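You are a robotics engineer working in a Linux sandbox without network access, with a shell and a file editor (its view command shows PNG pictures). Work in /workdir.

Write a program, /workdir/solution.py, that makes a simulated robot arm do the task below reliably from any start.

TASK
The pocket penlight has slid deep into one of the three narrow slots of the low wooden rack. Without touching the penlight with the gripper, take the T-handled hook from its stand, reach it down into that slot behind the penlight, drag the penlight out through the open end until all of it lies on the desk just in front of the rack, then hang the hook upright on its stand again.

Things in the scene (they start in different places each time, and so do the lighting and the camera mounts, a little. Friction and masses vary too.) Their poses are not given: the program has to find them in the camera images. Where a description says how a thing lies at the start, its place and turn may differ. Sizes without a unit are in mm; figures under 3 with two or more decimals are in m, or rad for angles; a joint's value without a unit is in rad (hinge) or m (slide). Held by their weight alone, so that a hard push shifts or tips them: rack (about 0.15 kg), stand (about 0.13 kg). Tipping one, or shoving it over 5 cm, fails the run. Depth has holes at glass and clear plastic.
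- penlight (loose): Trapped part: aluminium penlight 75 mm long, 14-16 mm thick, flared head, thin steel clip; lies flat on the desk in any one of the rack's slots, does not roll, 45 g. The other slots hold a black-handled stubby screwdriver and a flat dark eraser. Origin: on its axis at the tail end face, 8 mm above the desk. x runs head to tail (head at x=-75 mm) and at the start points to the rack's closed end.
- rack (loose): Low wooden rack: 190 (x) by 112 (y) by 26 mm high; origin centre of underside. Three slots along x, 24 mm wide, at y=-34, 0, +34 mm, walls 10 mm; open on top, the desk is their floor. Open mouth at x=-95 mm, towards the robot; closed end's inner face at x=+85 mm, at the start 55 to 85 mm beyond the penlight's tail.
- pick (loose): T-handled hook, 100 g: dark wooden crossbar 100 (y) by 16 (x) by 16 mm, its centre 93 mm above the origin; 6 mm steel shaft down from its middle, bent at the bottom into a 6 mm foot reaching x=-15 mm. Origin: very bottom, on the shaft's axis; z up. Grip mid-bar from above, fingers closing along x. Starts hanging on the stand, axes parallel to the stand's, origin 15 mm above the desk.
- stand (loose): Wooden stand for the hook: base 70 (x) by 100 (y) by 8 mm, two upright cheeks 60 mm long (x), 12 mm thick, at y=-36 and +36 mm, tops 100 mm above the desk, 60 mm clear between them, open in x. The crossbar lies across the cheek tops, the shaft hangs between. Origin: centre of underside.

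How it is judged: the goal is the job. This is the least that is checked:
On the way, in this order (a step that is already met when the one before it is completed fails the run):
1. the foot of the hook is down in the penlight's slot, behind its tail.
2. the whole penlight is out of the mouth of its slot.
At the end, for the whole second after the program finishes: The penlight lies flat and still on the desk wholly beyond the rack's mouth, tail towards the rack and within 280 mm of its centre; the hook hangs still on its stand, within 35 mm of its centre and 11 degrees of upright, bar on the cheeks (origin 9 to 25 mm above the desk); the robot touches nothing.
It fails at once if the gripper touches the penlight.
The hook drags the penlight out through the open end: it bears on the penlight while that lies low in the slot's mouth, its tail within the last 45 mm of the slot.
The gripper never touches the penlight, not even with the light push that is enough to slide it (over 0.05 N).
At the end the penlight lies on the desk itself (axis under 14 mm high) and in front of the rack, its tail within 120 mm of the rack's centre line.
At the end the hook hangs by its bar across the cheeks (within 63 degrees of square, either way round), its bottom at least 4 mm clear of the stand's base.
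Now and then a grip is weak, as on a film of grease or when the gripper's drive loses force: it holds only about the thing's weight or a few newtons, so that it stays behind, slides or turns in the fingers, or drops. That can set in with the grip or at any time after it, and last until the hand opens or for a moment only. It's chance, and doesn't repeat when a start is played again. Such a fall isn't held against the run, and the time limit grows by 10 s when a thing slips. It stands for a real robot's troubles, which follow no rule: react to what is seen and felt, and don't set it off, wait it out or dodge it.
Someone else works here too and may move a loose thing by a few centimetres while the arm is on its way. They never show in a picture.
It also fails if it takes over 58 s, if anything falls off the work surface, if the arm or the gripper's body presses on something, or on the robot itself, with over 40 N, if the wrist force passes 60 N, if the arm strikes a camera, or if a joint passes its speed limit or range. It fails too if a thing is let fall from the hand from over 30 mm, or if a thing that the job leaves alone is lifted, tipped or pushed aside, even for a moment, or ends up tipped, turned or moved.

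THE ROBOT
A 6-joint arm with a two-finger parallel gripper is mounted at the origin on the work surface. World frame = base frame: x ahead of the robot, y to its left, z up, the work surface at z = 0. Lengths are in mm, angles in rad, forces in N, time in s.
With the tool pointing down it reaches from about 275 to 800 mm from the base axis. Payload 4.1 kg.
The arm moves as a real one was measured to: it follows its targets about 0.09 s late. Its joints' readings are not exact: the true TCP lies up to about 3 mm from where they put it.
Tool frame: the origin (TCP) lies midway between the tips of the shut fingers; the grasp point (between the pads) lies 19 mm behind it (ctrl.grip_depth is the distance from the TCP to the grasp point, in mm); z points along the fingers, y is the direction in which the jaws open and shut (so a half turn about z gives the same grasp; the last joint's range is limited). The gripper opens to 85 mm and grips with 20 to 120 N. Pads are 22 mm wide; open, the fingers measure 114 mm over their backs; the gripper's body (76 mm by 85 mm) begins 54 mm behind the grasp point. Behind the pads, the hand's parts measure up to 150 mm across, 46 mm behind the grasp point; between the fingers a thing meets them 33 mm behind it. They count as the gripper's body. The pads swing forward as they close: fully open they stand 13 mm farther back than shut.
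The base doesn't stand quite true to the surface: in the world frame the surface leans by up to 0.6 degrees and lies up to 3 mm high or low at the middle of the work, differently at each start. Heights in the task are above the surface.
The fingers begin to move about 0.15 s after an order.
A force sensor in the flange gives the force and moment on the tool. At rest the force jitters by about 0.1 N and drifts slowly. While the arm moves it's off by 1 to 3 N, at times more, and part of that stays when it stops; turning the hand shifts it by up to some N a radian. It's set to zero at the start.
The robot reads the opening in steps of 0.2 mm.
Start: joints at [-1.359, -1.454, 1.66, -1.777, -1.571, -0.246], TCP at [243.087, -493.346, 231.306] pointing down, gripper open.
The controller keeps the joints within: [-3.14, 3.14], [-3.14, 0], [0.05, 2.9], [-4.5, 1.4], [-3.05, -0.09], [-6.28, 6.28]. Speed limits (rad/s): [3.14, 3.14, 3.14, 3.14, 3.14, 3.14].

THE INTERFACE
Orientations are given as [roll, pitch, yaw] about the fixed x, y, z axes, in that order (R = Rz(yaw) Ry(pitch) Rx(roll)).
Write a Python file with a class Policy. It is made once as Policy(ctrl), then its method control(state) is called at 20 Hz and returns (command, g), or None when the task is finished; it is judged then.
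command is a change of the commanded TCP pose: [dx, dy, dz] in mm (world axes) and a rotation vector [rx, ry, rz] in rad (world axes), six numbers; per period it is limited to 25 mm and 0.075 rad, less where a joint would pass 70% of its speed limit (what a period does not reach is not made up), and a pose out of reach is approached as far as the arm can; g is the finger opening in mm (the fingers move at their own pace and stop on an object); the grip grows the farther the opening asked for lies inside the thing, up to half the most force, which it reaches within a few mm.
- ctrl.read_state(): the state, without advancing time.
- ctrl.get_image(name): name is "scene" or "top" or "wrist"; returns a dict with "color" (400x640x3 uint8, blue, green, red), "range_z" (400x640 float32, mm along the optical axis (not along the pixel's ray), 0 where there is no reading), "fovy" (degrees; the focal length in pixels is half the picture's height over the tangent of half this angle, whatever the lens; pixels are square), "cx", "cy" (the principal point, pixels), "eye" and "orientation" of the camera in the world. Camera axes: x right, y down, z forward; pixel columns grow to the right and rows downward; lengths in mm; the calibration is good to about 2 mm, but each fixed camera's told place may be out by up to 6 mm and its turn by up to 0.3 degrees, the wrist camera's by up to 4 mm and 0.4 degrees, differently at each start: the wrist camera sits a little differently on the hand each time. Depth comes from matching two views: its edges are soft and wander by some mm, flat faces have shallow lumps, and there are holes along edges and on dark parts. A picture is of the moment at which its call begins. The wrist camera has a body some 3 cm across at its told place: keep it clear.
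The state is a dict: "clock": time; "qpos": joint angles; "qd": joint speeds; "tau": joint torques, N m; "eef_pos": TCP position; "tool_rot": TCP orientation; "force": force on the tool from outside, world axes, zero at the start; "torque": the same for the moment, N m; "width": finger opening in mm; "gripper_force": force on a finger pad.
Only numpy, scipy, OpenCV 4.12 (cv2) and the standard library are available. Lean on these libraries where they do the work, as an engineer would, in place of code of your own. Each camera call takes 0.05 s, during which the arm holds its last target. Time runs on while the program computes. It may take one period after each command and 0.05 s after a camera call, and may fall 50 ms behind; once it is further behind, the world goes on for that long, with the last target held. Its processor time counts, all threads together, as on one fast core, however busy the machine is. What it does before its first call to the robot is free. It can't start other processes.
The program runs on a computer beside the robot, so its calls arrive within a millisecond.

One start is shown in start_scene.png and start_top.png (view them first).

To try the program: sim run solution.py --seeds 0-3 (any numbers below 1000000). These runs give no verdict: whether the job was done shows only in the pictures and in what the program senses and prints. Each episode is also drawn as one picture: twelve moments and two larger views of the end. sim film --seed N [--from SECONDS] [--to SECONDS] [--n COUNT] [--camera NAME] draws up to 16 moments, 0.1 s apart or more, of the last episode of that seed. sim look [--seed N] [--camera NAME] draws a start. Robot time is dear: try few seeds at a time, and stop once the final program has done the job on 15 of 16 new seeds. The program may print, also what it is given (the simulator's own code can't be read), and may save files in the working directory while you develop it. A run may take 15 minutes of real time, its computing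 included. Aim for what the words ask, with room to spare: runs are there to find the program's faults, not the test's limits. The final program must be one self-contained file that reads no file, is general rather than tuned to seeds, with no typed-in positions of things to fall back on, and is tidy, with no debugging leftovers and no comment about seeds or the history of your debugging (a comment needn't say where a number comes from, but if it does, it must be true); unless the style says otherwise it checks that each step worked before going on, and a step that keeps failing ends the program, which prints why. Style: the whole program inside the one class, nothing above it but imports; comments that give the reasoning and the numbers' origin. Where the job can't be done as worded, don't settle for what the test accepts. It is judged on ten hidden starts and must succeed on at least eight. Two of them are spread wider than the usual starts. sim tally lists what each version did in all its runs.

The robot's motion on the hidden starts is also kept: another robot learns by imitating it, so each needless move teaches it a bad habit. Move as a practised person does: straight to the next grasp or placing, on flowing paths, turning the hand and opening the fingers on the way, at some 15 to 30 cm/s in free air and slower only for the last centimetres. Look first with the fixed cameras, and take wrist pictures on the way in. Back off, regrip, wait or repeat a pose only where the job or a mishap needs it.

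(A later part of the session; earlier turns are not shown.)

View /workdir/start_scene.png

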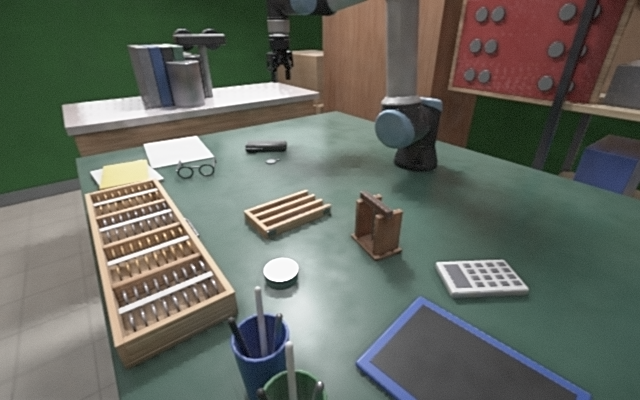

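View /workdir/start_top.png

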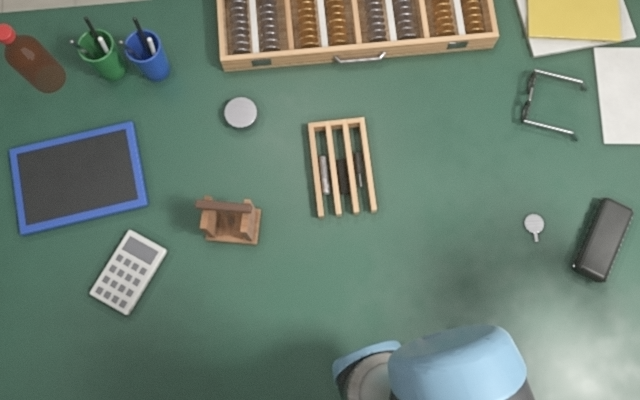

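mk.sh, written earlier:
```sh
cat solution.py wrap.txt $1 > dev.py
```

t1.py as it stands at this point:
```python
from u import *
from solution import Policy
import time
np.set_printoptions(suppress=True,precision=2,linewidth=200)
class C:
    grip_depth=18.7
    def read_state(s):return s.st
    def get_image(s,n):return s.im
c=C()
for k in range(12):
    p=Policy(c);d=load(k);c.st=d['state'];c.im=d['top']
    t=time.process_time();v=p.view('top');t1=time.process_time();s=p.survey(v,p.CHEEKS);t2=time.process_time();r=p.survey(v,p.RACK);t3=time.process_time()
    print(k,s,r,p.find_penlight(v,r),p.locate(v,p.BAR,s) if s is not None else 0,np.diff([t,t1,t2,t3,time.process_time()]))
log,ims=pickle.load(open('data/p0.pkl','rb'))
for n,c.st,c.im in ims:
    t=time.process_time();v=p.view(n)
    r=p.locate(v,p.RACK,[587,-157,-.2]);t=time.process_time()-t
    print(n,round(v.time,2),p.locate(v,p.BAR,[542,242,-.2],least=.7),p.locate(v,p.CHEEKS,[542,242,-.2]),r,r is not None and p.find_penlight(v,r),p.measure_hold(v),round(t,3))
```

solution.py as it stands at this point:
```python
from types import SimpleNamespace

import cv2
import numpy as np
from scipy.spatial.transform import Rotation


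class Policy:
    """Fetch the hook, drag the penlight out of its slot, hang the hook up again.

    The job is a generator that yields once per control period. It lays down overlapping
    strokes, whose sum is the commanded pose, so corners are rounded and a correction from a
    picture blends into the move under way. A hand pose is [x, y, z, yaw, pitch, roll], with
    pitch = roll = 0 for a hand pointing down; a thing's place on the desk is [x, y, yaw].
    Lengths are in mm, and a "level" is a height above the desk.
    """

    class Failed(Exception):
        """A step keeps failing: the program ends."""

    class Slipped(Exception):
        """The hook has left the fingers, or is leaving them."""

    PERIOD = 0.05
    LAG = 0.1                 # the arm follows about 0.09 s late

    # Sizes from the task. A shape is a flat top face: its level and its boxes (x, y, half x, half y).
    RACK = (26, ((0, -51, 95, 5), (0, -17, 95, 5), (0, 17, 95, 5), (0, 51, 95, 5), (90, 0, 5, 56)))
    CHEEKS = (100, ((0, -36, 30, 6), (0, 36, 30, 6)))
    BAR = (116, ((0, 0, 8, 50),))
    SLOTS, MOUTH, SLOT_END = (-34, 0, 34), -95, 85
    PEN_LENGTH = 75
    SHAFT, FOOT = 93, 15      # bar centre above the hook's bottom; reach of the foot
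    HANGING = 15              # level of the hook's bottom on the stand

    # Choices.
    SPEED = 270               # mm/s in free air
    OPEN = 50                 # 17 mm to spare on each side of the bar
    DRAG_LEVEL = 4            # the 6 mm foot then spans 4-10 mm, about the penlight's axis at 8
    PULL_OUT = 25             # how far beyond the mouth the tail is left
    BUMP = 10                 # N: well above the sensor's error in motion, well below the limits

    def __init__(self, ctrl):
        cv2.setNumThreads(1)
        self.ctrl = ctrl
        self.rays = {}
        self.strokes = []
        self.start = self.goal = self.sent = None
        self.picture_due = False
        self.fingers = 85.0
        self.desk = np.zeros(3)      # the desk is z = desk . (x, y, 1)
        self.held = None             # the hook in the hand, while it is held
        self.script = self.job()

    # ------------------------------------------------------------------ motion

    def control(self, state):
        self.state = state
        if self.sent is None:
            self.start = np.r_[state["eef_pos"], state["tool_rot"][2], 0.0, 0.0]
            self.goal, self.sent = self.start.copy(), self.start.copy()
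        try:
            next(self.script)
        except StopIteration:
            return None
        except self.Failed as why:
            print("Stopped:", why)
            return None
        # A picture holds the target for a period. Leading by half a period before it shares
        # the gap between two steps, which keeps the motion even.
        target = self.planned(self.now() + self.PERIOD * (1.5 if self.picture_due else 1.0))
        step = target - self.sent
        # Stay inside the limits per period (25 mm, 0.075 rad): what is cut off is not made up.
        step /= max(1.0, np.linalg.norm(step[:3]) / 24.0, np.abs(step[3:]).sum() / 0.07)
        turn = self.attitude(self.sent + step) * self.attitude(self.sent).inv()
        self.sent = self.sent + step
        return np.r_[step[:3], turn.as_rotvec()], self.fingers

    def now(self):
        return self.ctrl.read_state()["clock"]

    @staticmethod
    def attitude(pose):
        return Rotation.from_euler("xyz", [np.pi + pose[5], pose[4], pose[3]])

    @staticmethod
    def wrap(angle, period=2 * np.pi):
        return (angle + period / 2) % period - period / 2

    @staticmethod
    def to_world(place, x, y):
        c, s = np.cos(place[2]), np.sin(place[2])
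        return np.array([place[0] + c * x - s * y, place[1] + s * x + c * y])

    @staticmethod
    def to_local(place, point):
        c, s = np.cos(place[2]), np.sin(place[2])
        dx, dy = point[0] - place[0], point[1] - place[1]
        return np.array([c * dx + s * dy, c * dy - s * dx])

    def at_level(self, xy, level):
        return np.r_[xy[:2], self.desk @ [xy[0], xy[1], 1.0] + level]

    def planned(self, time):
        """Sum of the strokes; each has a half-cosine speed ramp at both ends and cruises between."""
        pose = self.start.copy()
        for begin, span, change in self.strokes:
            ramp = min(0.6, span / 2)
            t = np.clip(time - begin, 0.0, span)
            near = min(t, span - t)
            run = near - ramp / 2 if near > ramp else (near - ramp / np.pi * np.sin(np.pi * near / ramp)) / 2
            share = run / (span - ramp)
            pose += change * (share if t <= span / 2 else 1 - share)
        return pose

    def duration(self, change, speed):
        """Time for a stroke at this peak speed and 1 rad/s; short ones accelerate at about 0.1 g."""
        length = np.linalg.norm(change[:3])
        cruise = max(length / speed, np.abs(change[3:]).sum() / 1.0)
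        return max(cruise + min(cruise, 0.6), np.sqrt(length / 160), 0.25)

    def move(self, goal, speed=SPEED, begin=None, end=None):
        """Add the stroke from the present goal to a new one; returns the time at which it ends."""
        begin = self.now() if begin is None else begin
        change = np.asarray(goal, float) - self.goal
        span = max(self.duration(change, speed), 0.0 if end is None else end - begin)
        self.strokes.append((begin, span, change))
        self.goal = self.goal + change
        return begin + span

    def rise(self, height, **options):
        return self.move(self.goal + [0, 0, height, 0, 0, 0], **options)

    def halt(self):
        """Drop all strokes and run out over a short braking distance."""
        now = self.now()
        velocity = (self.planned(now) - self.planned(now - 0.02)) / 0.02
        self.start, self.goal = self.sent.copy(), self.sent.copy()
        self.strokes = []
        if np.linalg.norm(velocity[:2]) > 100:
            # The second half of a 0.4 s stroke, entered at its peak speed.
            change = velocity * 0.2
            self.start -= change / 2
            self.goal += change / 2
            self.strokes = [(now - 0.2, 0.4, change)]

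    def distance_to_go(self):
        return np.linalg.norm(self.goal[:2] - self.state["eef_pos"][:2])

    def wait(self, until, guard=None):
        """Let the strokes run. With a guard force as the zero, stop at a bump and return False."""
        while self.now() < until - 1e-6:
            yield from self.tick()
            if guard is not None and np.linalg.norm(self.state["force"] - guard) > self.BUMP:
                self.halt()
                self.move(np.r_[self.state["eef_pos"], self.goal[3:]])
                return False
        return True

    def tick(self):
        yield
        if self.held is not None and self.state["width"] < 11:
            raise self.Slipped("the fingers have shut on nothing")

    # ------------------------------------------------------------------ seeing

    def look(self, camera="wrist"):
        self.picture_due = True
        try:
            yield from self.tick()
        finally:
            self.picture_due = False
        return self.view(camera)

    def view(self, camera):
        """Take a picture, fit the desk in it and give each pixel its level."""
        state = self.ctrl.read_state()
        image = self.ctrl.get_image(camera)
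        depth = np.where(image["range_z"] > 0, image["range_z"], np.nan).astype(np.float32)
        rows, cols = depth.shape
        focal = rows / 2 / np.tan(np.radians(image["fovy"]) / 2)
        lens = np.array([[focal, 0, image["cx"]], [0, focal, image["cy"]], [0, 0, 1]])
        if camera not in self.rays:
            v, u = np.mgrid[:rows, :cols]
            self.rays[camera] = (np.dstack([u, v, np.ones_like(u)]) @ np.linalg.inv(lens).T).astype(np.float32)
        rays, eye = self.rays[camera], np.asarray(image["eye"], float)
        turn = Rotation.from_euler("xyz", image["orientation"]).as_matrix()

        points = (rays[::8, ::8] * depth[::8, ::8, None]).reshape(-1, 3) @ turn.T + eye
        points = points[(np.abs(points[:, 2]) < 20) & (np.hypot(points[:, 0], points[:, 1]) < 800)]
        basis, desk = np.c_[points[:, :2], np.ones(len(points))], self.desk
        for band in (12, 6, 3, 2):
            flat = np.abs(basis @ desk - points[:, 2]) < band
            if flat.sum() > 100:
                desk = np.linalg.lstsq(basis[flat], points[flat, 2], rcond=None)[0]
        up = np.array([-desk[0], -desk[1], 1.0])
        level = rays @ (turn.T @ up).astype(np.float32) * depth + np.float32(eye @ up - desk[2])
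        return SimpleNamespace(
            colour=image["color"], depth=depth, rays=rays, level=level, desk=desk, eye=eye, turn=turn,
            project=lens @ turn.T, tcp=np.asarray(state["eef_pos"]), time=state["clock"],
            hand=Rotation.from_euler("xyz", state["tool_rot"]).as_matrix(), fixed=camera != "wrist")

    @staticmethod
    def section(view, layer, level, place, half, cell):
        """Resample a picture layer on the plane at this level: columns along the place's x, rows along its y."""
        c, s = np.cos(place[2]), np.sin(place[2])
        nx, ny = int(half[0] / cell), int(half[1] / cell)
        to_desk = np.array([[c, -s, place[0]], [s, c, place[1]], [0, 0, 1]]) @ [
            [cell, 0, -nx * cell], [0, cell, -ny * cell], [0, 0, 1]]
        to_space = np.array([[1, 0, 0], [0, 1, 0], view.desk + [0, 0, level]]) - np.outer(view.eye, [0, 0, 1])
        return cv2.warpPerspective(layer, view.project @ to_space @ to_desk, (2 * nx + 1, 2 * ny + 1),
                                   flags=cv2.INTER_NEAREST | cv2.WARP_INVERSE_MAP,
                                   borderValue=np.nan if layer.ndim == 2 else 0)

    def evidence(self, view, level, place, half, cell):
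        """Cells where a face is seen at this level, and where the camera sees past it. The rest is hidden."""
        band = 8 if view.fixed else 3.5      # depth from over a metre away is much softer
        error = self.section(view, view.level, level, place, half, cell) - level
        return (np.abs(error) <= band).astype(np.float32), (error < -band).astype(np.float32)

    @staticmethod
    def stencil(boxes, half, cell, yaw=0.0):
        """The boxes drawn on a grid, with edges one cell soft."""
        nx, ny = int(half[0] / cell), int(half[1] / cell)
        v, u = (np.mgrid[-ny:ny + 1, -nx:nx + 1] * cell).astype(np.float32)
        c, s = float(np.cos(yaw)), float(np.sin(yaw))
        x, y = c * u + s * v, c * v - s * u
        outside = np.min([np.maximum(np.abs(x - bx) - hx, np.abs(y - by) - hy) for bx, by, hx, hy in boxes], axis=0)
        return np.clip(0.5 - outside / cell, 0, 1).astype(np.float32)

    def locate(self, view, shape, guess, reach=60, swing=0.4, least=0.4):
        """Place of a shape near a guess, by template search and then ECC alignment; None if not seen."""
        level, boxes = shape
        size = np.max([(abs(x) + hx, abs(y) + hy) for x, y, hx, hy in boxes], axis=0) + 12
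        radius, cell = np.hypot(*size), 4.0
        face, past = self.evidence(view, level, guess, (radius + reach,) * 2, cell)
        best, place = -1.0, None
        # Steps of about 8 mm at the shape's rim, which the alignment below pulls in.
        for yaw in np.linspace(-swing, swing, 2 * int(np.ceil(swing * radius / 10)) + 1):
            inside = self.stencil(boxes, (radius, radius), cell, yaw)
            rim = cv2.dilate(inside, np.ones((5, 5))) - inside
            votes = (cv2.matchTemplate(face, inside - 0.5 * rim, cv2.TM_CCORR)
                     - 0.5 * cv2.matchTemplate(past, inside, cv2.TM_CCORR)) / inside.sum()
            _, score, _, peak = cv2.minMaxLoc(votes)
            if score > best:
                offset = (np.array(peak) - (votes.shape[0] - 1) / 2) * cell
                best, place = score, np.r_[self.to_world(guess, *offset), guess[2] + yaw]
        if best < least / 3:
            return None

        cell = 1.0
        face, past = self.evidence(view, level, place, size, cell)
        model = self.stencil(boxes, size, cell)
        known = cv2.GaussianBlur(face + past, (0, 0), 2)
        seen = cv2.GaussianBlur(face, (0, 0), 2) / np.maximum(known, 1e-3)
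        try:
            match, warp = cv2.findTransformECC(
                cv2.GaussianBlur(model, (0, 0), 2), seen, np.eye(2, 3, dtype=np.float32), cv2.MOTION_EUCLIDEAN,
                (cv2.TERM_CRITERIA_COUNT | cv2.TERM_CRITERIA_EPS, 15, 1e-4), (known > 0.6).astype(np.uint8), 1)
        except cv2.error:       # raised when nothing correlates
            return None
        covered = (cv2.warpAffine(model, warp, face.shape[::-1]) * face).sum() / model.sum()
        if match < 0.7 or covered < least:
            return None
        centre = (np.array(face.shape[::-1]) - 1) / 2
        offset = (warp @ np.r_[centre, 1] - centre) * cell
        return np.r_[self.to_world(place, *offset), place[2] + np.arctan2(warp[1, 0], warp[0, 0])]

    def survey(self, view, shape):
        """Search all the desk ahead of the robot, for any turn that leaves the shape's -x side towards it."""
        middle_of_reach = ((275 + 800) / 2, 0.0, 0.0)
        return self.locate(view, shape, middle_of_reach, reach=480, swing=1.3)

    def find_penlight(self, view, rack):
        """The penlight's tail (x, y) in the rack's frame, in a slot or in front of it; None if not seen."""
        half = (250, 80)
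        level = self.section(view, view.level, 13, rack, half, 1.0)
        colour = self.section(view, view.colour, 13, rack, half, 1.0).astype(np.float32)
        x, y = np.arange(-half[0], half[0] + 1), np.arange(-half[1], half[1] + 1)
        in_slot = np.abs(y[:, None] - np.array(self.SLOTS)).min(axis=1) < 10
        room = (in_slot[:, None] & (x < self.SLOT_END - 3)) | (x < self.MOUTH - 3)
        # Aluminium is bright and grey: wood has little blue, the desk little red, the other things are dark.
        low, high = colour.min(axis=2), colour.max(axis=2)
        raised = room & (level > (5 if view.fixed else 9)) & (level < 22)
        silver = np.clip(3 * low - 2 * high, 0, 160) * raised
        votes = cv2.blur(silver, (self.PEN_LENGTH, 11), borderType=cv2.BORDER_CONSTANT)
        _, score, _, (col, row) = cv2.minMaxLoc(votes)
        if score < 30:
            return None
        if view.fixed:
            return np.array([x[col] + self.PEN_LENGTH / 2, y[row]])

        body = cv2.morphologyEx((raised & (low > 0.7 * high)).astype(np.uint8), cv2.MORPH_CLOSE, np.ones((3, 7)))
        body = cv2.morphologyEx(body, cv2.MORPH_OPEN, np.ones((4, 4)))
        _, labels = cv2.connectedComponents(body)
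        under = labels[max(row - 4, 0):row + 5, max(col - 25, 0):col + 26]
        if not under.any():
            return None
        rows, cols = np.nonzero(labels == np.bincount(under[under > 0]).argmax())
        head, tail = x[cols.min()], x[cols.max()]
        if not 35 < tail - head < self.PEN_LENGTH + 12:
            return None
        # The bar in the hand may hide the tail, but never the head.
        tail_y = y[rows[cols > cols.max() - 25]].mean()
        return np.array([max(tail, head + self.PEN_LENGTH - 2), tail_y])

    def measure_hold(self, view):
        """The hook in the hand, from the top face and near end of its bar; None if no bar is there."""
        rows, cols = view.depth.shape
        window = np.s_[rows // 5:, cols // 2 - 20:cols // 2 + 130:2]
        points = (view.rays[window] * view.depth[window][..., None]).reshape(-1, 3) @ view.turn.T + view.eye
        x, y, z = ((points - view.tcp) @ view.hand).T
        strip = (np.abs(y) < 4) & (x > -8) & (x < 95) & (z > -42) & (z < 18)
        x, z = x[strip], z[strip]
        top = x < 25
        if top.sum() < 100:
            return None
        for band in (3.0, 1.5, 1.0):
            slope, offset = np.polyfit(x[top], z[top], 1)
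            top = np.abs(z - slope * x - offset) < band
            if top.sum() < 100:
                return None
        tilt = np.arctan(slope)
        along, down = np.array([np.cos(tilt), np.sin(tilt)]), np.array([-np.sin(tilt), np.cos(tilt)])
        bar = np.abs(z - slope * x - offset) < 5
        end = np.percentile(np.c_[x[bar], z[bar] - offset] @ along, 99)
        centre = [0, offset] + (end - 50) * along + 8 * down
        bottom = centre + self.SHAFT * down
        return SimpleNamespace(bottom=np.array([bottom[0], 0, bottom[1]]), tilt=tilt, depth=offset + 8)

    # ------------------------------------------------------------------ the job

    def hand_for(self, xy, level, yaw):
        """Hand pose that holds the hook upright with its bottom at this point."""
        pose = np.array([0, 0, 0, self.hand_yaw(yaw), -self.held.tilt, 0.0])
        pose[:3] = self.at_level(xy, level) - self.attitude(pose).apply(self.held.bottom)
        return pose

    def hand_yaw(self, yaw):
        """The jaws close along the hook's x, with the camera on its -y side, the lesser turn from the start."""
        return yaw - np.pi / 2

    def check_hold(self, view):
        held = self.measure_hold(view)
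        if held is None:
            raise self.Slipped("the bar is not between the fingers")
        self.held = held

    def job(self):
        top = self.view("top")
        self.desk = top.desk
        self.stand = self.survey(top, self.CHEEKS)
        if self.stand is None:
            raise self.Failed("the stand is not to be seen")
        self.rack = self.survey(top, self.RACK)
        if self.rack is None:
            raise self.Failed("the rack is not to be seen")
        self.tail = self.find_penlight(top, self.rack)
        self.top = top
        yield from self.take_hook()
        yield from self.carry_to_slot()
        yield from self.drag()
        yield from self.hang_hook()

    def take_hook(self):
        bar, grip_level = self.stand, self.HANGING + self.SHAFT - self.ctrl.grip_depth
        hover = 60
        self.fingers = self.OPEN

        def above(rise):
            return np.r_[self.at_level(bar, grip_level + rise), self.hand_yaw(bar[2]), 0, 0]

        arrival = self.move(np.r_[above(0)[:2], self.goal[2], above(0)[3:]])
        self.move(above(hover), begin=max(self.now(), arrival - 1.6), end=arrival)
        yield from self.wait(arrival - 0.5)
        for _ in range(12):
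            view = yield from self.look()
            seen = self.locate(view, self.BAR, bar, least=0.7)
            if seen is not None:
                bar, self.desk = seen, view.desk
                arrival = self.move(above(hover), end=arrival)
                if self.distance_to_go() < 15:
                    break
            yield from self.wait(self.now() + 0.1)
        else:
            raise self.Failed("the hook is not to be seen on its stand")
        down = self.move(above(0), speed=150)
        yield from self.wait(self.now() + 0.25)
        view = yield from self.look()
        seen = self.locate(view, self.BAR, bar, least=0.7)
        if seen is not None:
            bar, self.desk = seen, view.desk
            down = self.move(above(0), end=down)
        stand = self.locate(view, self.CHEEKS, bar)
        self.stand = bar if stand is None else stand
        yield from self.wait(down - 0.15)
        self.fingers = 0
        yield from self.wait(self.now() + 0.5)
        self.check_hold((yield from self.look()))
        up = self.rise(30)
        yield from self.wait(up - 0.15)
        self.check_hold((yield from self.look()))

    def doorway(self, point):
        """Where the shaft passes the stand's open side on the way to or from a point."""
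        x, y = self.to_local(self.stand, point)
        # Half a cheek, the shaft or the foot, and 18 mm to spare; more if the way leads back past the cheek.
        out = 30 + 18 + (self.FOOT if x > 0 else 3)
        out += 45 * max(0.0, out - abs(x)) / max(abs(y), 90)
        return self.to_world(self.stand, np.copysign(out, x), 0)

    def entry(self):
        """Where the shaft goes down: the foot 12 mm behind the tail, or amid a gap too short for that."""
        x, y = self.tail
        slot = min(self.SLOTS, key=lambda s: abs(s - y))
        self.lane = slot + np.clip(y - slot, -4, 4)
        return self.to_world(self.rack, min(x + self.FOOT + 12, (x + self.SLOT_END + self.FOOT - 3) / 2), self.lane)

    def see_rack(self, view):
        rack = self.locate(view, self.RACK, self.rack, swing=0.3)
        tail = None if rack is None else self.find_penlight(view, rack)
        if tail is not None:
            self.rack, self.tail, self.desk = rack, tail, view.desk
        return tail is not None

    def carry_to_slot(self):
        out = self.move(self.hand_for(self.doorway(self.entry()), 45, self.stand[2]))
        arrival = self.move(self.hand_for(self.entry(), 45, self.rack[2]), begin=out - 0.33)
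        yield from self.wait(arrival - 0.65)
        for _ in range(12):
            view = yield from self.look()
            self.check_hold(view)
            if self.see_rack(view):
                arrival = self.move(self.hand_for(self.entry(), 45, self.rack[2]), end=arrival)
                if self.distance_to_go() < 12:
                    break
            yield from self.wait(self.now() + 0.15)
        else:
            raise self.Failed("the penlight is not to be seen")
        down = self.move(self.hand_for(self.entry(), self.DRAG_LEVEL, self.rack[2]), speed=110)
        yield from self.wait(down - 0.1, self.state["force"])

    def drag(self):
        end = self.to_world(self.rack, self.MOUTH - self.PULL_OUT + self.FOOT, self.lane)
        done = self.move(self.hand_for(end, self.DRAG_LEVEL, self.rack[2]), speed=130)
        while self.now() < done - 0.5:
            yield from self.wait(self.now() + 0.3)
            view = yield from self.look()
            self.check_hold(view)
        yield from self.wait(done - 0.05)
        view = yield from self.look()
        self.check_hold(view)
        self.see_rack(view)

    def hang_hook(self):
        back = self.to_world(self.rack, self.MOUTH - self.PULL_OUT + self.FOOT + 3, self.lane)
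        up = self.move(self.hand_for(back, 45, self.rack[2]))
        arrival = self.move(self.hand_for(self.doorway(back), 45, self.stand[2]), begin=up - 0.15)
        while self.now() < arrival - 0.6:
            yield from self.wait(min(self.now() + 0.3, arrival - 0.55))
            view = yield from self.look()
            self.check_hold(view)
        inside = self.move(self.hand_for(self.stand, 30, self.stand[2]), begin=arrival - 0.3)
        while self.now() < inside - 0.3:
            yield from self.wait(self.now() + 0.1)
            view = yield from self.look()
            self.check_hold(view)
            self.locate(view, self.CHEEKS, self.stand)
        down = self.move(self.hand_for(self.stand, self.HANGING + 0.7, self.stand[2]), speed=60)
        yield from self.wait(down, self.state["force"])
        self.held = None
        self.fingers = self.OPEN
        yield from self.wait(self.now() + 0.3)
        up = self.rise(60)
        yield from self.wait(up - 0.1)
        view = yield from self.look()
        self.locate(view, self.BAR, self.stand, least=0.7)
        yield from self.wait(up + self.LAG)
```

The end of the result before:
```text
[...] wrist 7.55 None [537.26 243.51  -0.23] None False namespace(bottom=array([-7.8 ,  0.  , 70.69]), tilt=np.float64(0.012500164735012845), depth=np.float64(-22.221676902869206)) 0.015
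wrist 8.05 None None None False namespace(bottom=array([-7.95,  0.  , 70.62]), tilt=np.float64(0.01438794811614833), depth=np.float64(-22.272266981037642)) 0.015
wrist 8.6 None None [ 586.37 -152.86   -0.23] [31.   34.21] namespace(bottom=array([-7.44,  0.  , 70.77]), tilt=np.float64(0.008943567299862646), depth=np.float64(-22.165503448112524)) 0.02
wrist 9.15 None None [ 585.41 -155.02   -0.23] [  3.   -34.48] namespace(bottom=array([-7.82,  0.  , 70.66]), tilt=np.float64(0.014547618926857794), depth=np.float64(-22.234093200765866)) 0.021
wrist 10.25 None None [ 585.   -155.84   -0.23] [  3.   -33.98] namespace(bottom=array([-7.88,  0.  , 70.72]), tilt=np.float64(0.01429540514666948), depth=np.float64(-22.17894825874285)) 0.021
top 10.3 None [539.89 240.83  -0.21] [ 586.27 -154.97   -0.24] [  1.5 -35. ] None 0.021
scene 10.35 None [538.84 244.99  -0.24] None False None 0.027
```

```bash
cd /workdir; cat > t2.py <<'E'
exec(open('t1.py').read().split('for k in')[0])
def sc(p,v,r):
    half=(110,60)
    level=p.section(v,v.level,13,r,half,1.);col=p.section(v,v.colour,13,r,half,1.).astype('f4')
    x,y=np.arange(-110,111),np.arange(-60,61)
    room=(np.abs(y[:,None]-np.array(p.SLOTS)).min(1)<10)[:,None]&(x<82)
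    lo,hi=col.min(2),col.max(2);raised=room&(level>(5 if v.fixed else 9))&(level<22)
    s=cv2.blur(np.clip(3*lo-2*hi,0,160)*raised,(75,11),borderType=0)
    print([int(s[60+a-6:60+a+7].max()) for a in p.SLOTS])
    return cv2.resize(np.vstack([col.astype('u1'),cv2.applyColorMap(np.clip(np.nan_to_num(level)*8,0,255).astype('u1'),cv2.COLORMAP_TURBO)]),None,fx=1.5,fy=1.5)
o=[]
for k in range(12):
    p=Policy(c);d=load(k);c.st=d['state'];c.im=d['top'];v=p.view('top');o.append(sc(p,v,p.survey(v,p.RACK)))
log,ims=pickle.load(open('data/p0.pkl','rb'))
for n,c.st,c.im in ims:
    v=p.view(n);r=p.locate(v,p.RACK,[587,-157,-.2])
    if r is not None and n=='wrist':o.append(sc(p,v,r))
cv2.imwrite('a.png',np.vstack([np.hstack(o[i:i+6]) for i in range(0,18,6)]))
E
python3 t2.py
```

View /workdir/a.png

```text
[96, 33, 31]
[28, 22, 97]
[30, 116, 27]
[20, 15, 89]
[103, 21, 25]
[29, 29, 81]
[45, 117, 51]
[28, 109, 44]
[16, 23, 81]
[34, 36, 104]
[80, 25, 30]
[25, 26, 86]
[28, 6, 7]
[84, 12, 12]
[122, 40, 33]
[0, 3, 41]
[135, 53, 17]
[129, 50, 41]
```

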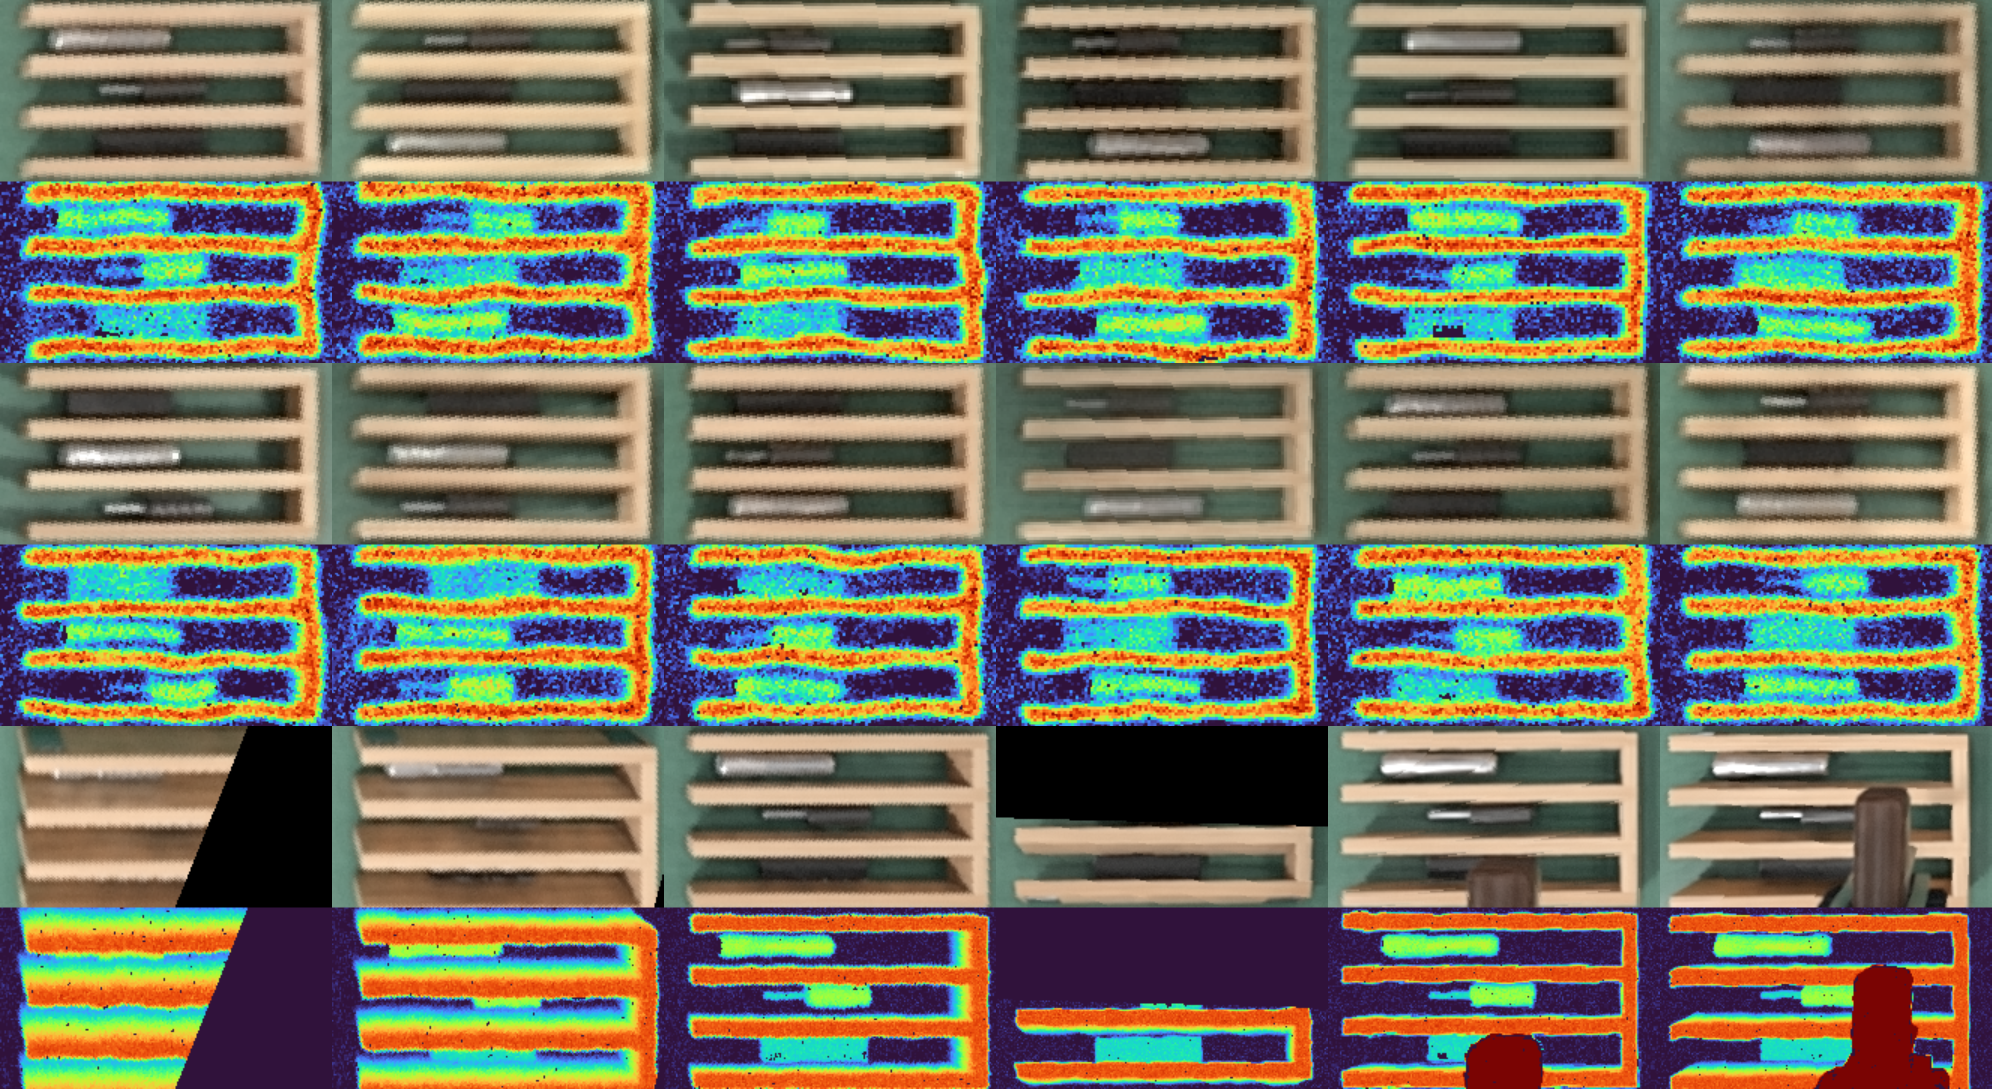

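```bash
cd /workdir; sed -i 's/(5 if view.fixed else 9)/(5 if view.fixed else 11.5)/; s/if score < 30:/if score < 50:/; s/if not 35 < tail - head/if not 45 < tail - head/' solution.py; sh mk.sh; sim run dev.py --seeds 0-3; cat rec/r000.txt rec/r003.txt
```

```text
seed 0: ran (15.65 s, 0.15 s of it while the program computed)
  peaks (forces smoothed over 0.04 s; joint_speed as a share of its limit): {'wrist_N': 4.12, 'joint_speed': 0.29}
  printed:
    rec 1 t=14.3 min grip force 59 depth range -18.5 -18.3 | last pen ['10.20 pen [-116.    -28.09]']
seed 1: ran (15.38 s, 0.13 s of it while the program computed)
  peaks (forces smoothed over 0.04 s; joint_speed as a share of its limit): {'wrist_N': 4.14, 'joint_speed': 0.35}
  printed:
    rec 2 t=14.1 min grip force 59 depth range -18.7 -18.5 | last pen ['10.13 pen [-115.     33.79]']
seed 2: ran (14.68 s, 0.13 s of it while the program computed)
  peaks (forces smoothed over 0.04 s; joint_speed as a share of its limit): {'wrist_N': 4.17, 'joint_speed': 0.26}
  printed:
    rec 3 t=13.4 min grip force 8 depth range -19.0 -13.3 | last pen ['9.98 pen [-119.     36.67]']
seed 3: ran (13.66 s, 0.21 s of it while the program computed)
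  peaks (forces smoothed over 0.04 s; joint_speed as a share of its limit): {'wrist_N': 4.08, 'joint_speed': 0.37}
  printed:
    rec 0 t=12.4 min grip force 58 depth range -19.2 -19.0 | last pen ['8.93 pen [-118.      1.13]']
seed 0 drawn, picture: /workdir/pics/film_17_0.png
seed 1 drawn, picture: /workdir/pics/film_17_1.png
seed 2 drawn, picture: /workdir/pics/film_17_2.png
seed 3 drawn, picture: /workdir/pics/film_17_3.png
4 run
0.05 locate 100 top [460.15 164.5  -17.21] desk 3.2 48ms
0.17 locate 26 top [524.39 -12.23   2.17] desk 4.0 80ms
0.17 pen [13.5  1. ]
2.98 locate 116  None desk 0.0 4ms
3.17 locate 116  [469.54 160.76 -14.4 ] desk -0.5 4ms
3.38 locate 116  [469.59 160.76 -14.5 ] desk -0.6 6ms
3.73 locate 116  [469.67 160.33 -14.62] desk -0.7 8ms
3.73 locate 100  [465.47 166.78 -14.59] desk -0.7 6ms
4.62 hold (array([-2.56,  0.  , 73.86]), 'tilt 0.7 depth -19.1')
5.03 hold (array([-2.49,  0.  , 73.87]), 'tilt 0.7 depth -19.1')
5.97 hold (array([-2.54,  0.  , 73.88]), 'tilt 0.7 depth -19.1')
5.97 locate 26  [527.75  -8.85   2.79] desk -0.7 13ms
5.97 pen [14.    1.48]
6.22 hold (array([-2.66,  0.  , 73.86]), 'tilt 0.9 depth -19.1')
6.22 locate 26  [527.51  -9.4    2.77] desk -0.7 15ms
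6.22 pen [12.    0.82]
6.47 hold (array([-2.69,  0.  , 73.87]), 'tilt 0.8 depth -19.1')
6.47 locate 26  [527.59  -9.68   2.82] desk -0.5 12ms
6.47 pen [12.    1.67]
7.53 hold (array([-2.43,  0.  , 73.89]), 'tilt 0.7 depth -19.1')
7.92 hold (array([-2.22,  0.  , 73.94]), 'tilt 0.6 depth -19.0')
8.32 hold (array([-2.51,  0.  , 73.86]), 'tilt 0.8 depth -19.1')
8.72 hold (array([-2.48,  0.  , 73.78]), 'tilt 0.8 depth -19.2')
8.93 hold (array([-2.4 ,  0.  , 73.91]), 'tilt 0.7 depth -19.1')
8.93 locate 26  [526.37  -9.11   2.74] desk -0.0 11ms
8.93 pen [-118.      1.13]
9.32 hold (array([-2.36,  0.  , 73.91]), 'tilt 0.6 depth -19.1')
9.72 hold (array([-2.48,  0.  , 73.88]), 'tilt 0.7 depth -19.1')
10.12 hold (array([-2.35,  0.  , 73.88]), 'tilt 0.7 depth -19.1')
10.32 hold (array([-2.54,  0.  , 73.89]), 'tilt 0.7 depth -19.1')
10.32 locate 100  [465.94 166.14 -14.55] desk -0.7 6ms
10.53 hold (array([-2.6 ,  0.  , 73.86]), 'tilt 0.8 depth -19.1')
10.53 locate 100  [466.14 166.37 -14.22] desk -0.7 6ms
10.72 hold (array([-2.47,  0.  , 73.86]), 'tilt 0.8 depth -19.1')
10.72 locate 100  [465.97 166.51 -14.66] desk -0.7 5ms
12.18 locate 116  [466.47 165.42 -14.44] desk -0.6 6ms
0.05 locate 100 top [574.31 269.38  -5.47] desk 7.1 51ms
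0.18 locate 26 top [611.64 -22.74 -11.69] desk 5.2 82ms
0.18 pen [30.5 36. ]
3.48 locate 116  None desk 0.0 8ms
3.68 locate 116  [565.03 275.56  -4.87] desk 0.5 8ms
3.88 locate 116  [565.06 275.99  -4.76] desk 0.6 8ms
4.23 locate 116  [565.08 275.74  -4.76] desk 0.3 4ms
4.23 locate 100  [570.07 274.04  -5.04] desk 0.3 4ms
5.13 hold (array([-2.39,  0.  , 73.94]), 'tilt 0.7 depth -19.0')
5.53 hold (array([-2.62,  0.  , 79.62]), 'tilt 0.7 depth -13.4')
6.93 hold (array([-2.65,  0.  , 79.66]), 'tilt 0.7 depth -13.3')
6.93 locate 26  [609.96 -19.67 -11.48] desk -1.5 15ms
6.93 pen [30.  35.7]
7.18 hold (array([-2.51,  0.  , 79.71]), 'tilt 0.6 depth -13.3')
7.18 locate 26  [609.79 -20.17 -11.37] desk -1.4 13ms
7.18 pen [29.   35.26]
7.43 hold (array([-2.71,  0.  , 79.67]), 'tilt 0.7 depth -13.3')
7.43 locate 26  [609.86 -20.41 -11.41] desk -1.3 13ms
7.43 pen [28.   35.36]
8.48 hold (array([-2.45,  0.  , 79.68]), 'tilt 0.6 depth -13.3')
8.88 hold (array([-2.78,  0.  , 79.59]), 'tilt 0.8 depth -13.4')
9.28 hold (array([-2.9 ,  0.  , 79.59]), 'tilt 0.8 depth -13.4')
9.68 hold (array([-2.8 ,  0.  , 79.64]), 'tilt 0.8 depth -13.3')
9.98 hold (array([-2.63,  0.  , 79.6 ]), 'tilt 0.7 depth -13.4')
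9.98 locate 26  [608.96 -19.88 -11.45] desk -1.9 14ms
9.98 pen [-119.     36.67]
10.38 hold (array([-2.57,  0.  , 79.62]), 'tilt 0.6 depth -13.4')
10.78 hold (array([-2.8 ,  0.  , 79.57]), 'tilt 0.8 depth -13.4')
11.18 hold (array([-2.76,  0.  , 79.6 ]), 'tilt 0.7 depth -13.4')
11.43 hold (array([-2.58,  0.  , 79.66]), 'tilt 0.7 depth -13.3')
11.63 hold (array([-2.46,  0.  , 79.67]), 'tilt 0.6 depth -13.3')
11.63 locate 100  [569.7  274.23  -4.84] desk 0.2 4ms
11.83 hold (array([-2.63,  0.  , 79.62]), 'tilt 0.7 depth -13.4')
11.83 locate 100  [569.75 274.02  -4.91] desk 0.2 6ms
13.28 locate 116  [570.65 272.72  -5.23] desk 0.5 8ms
```

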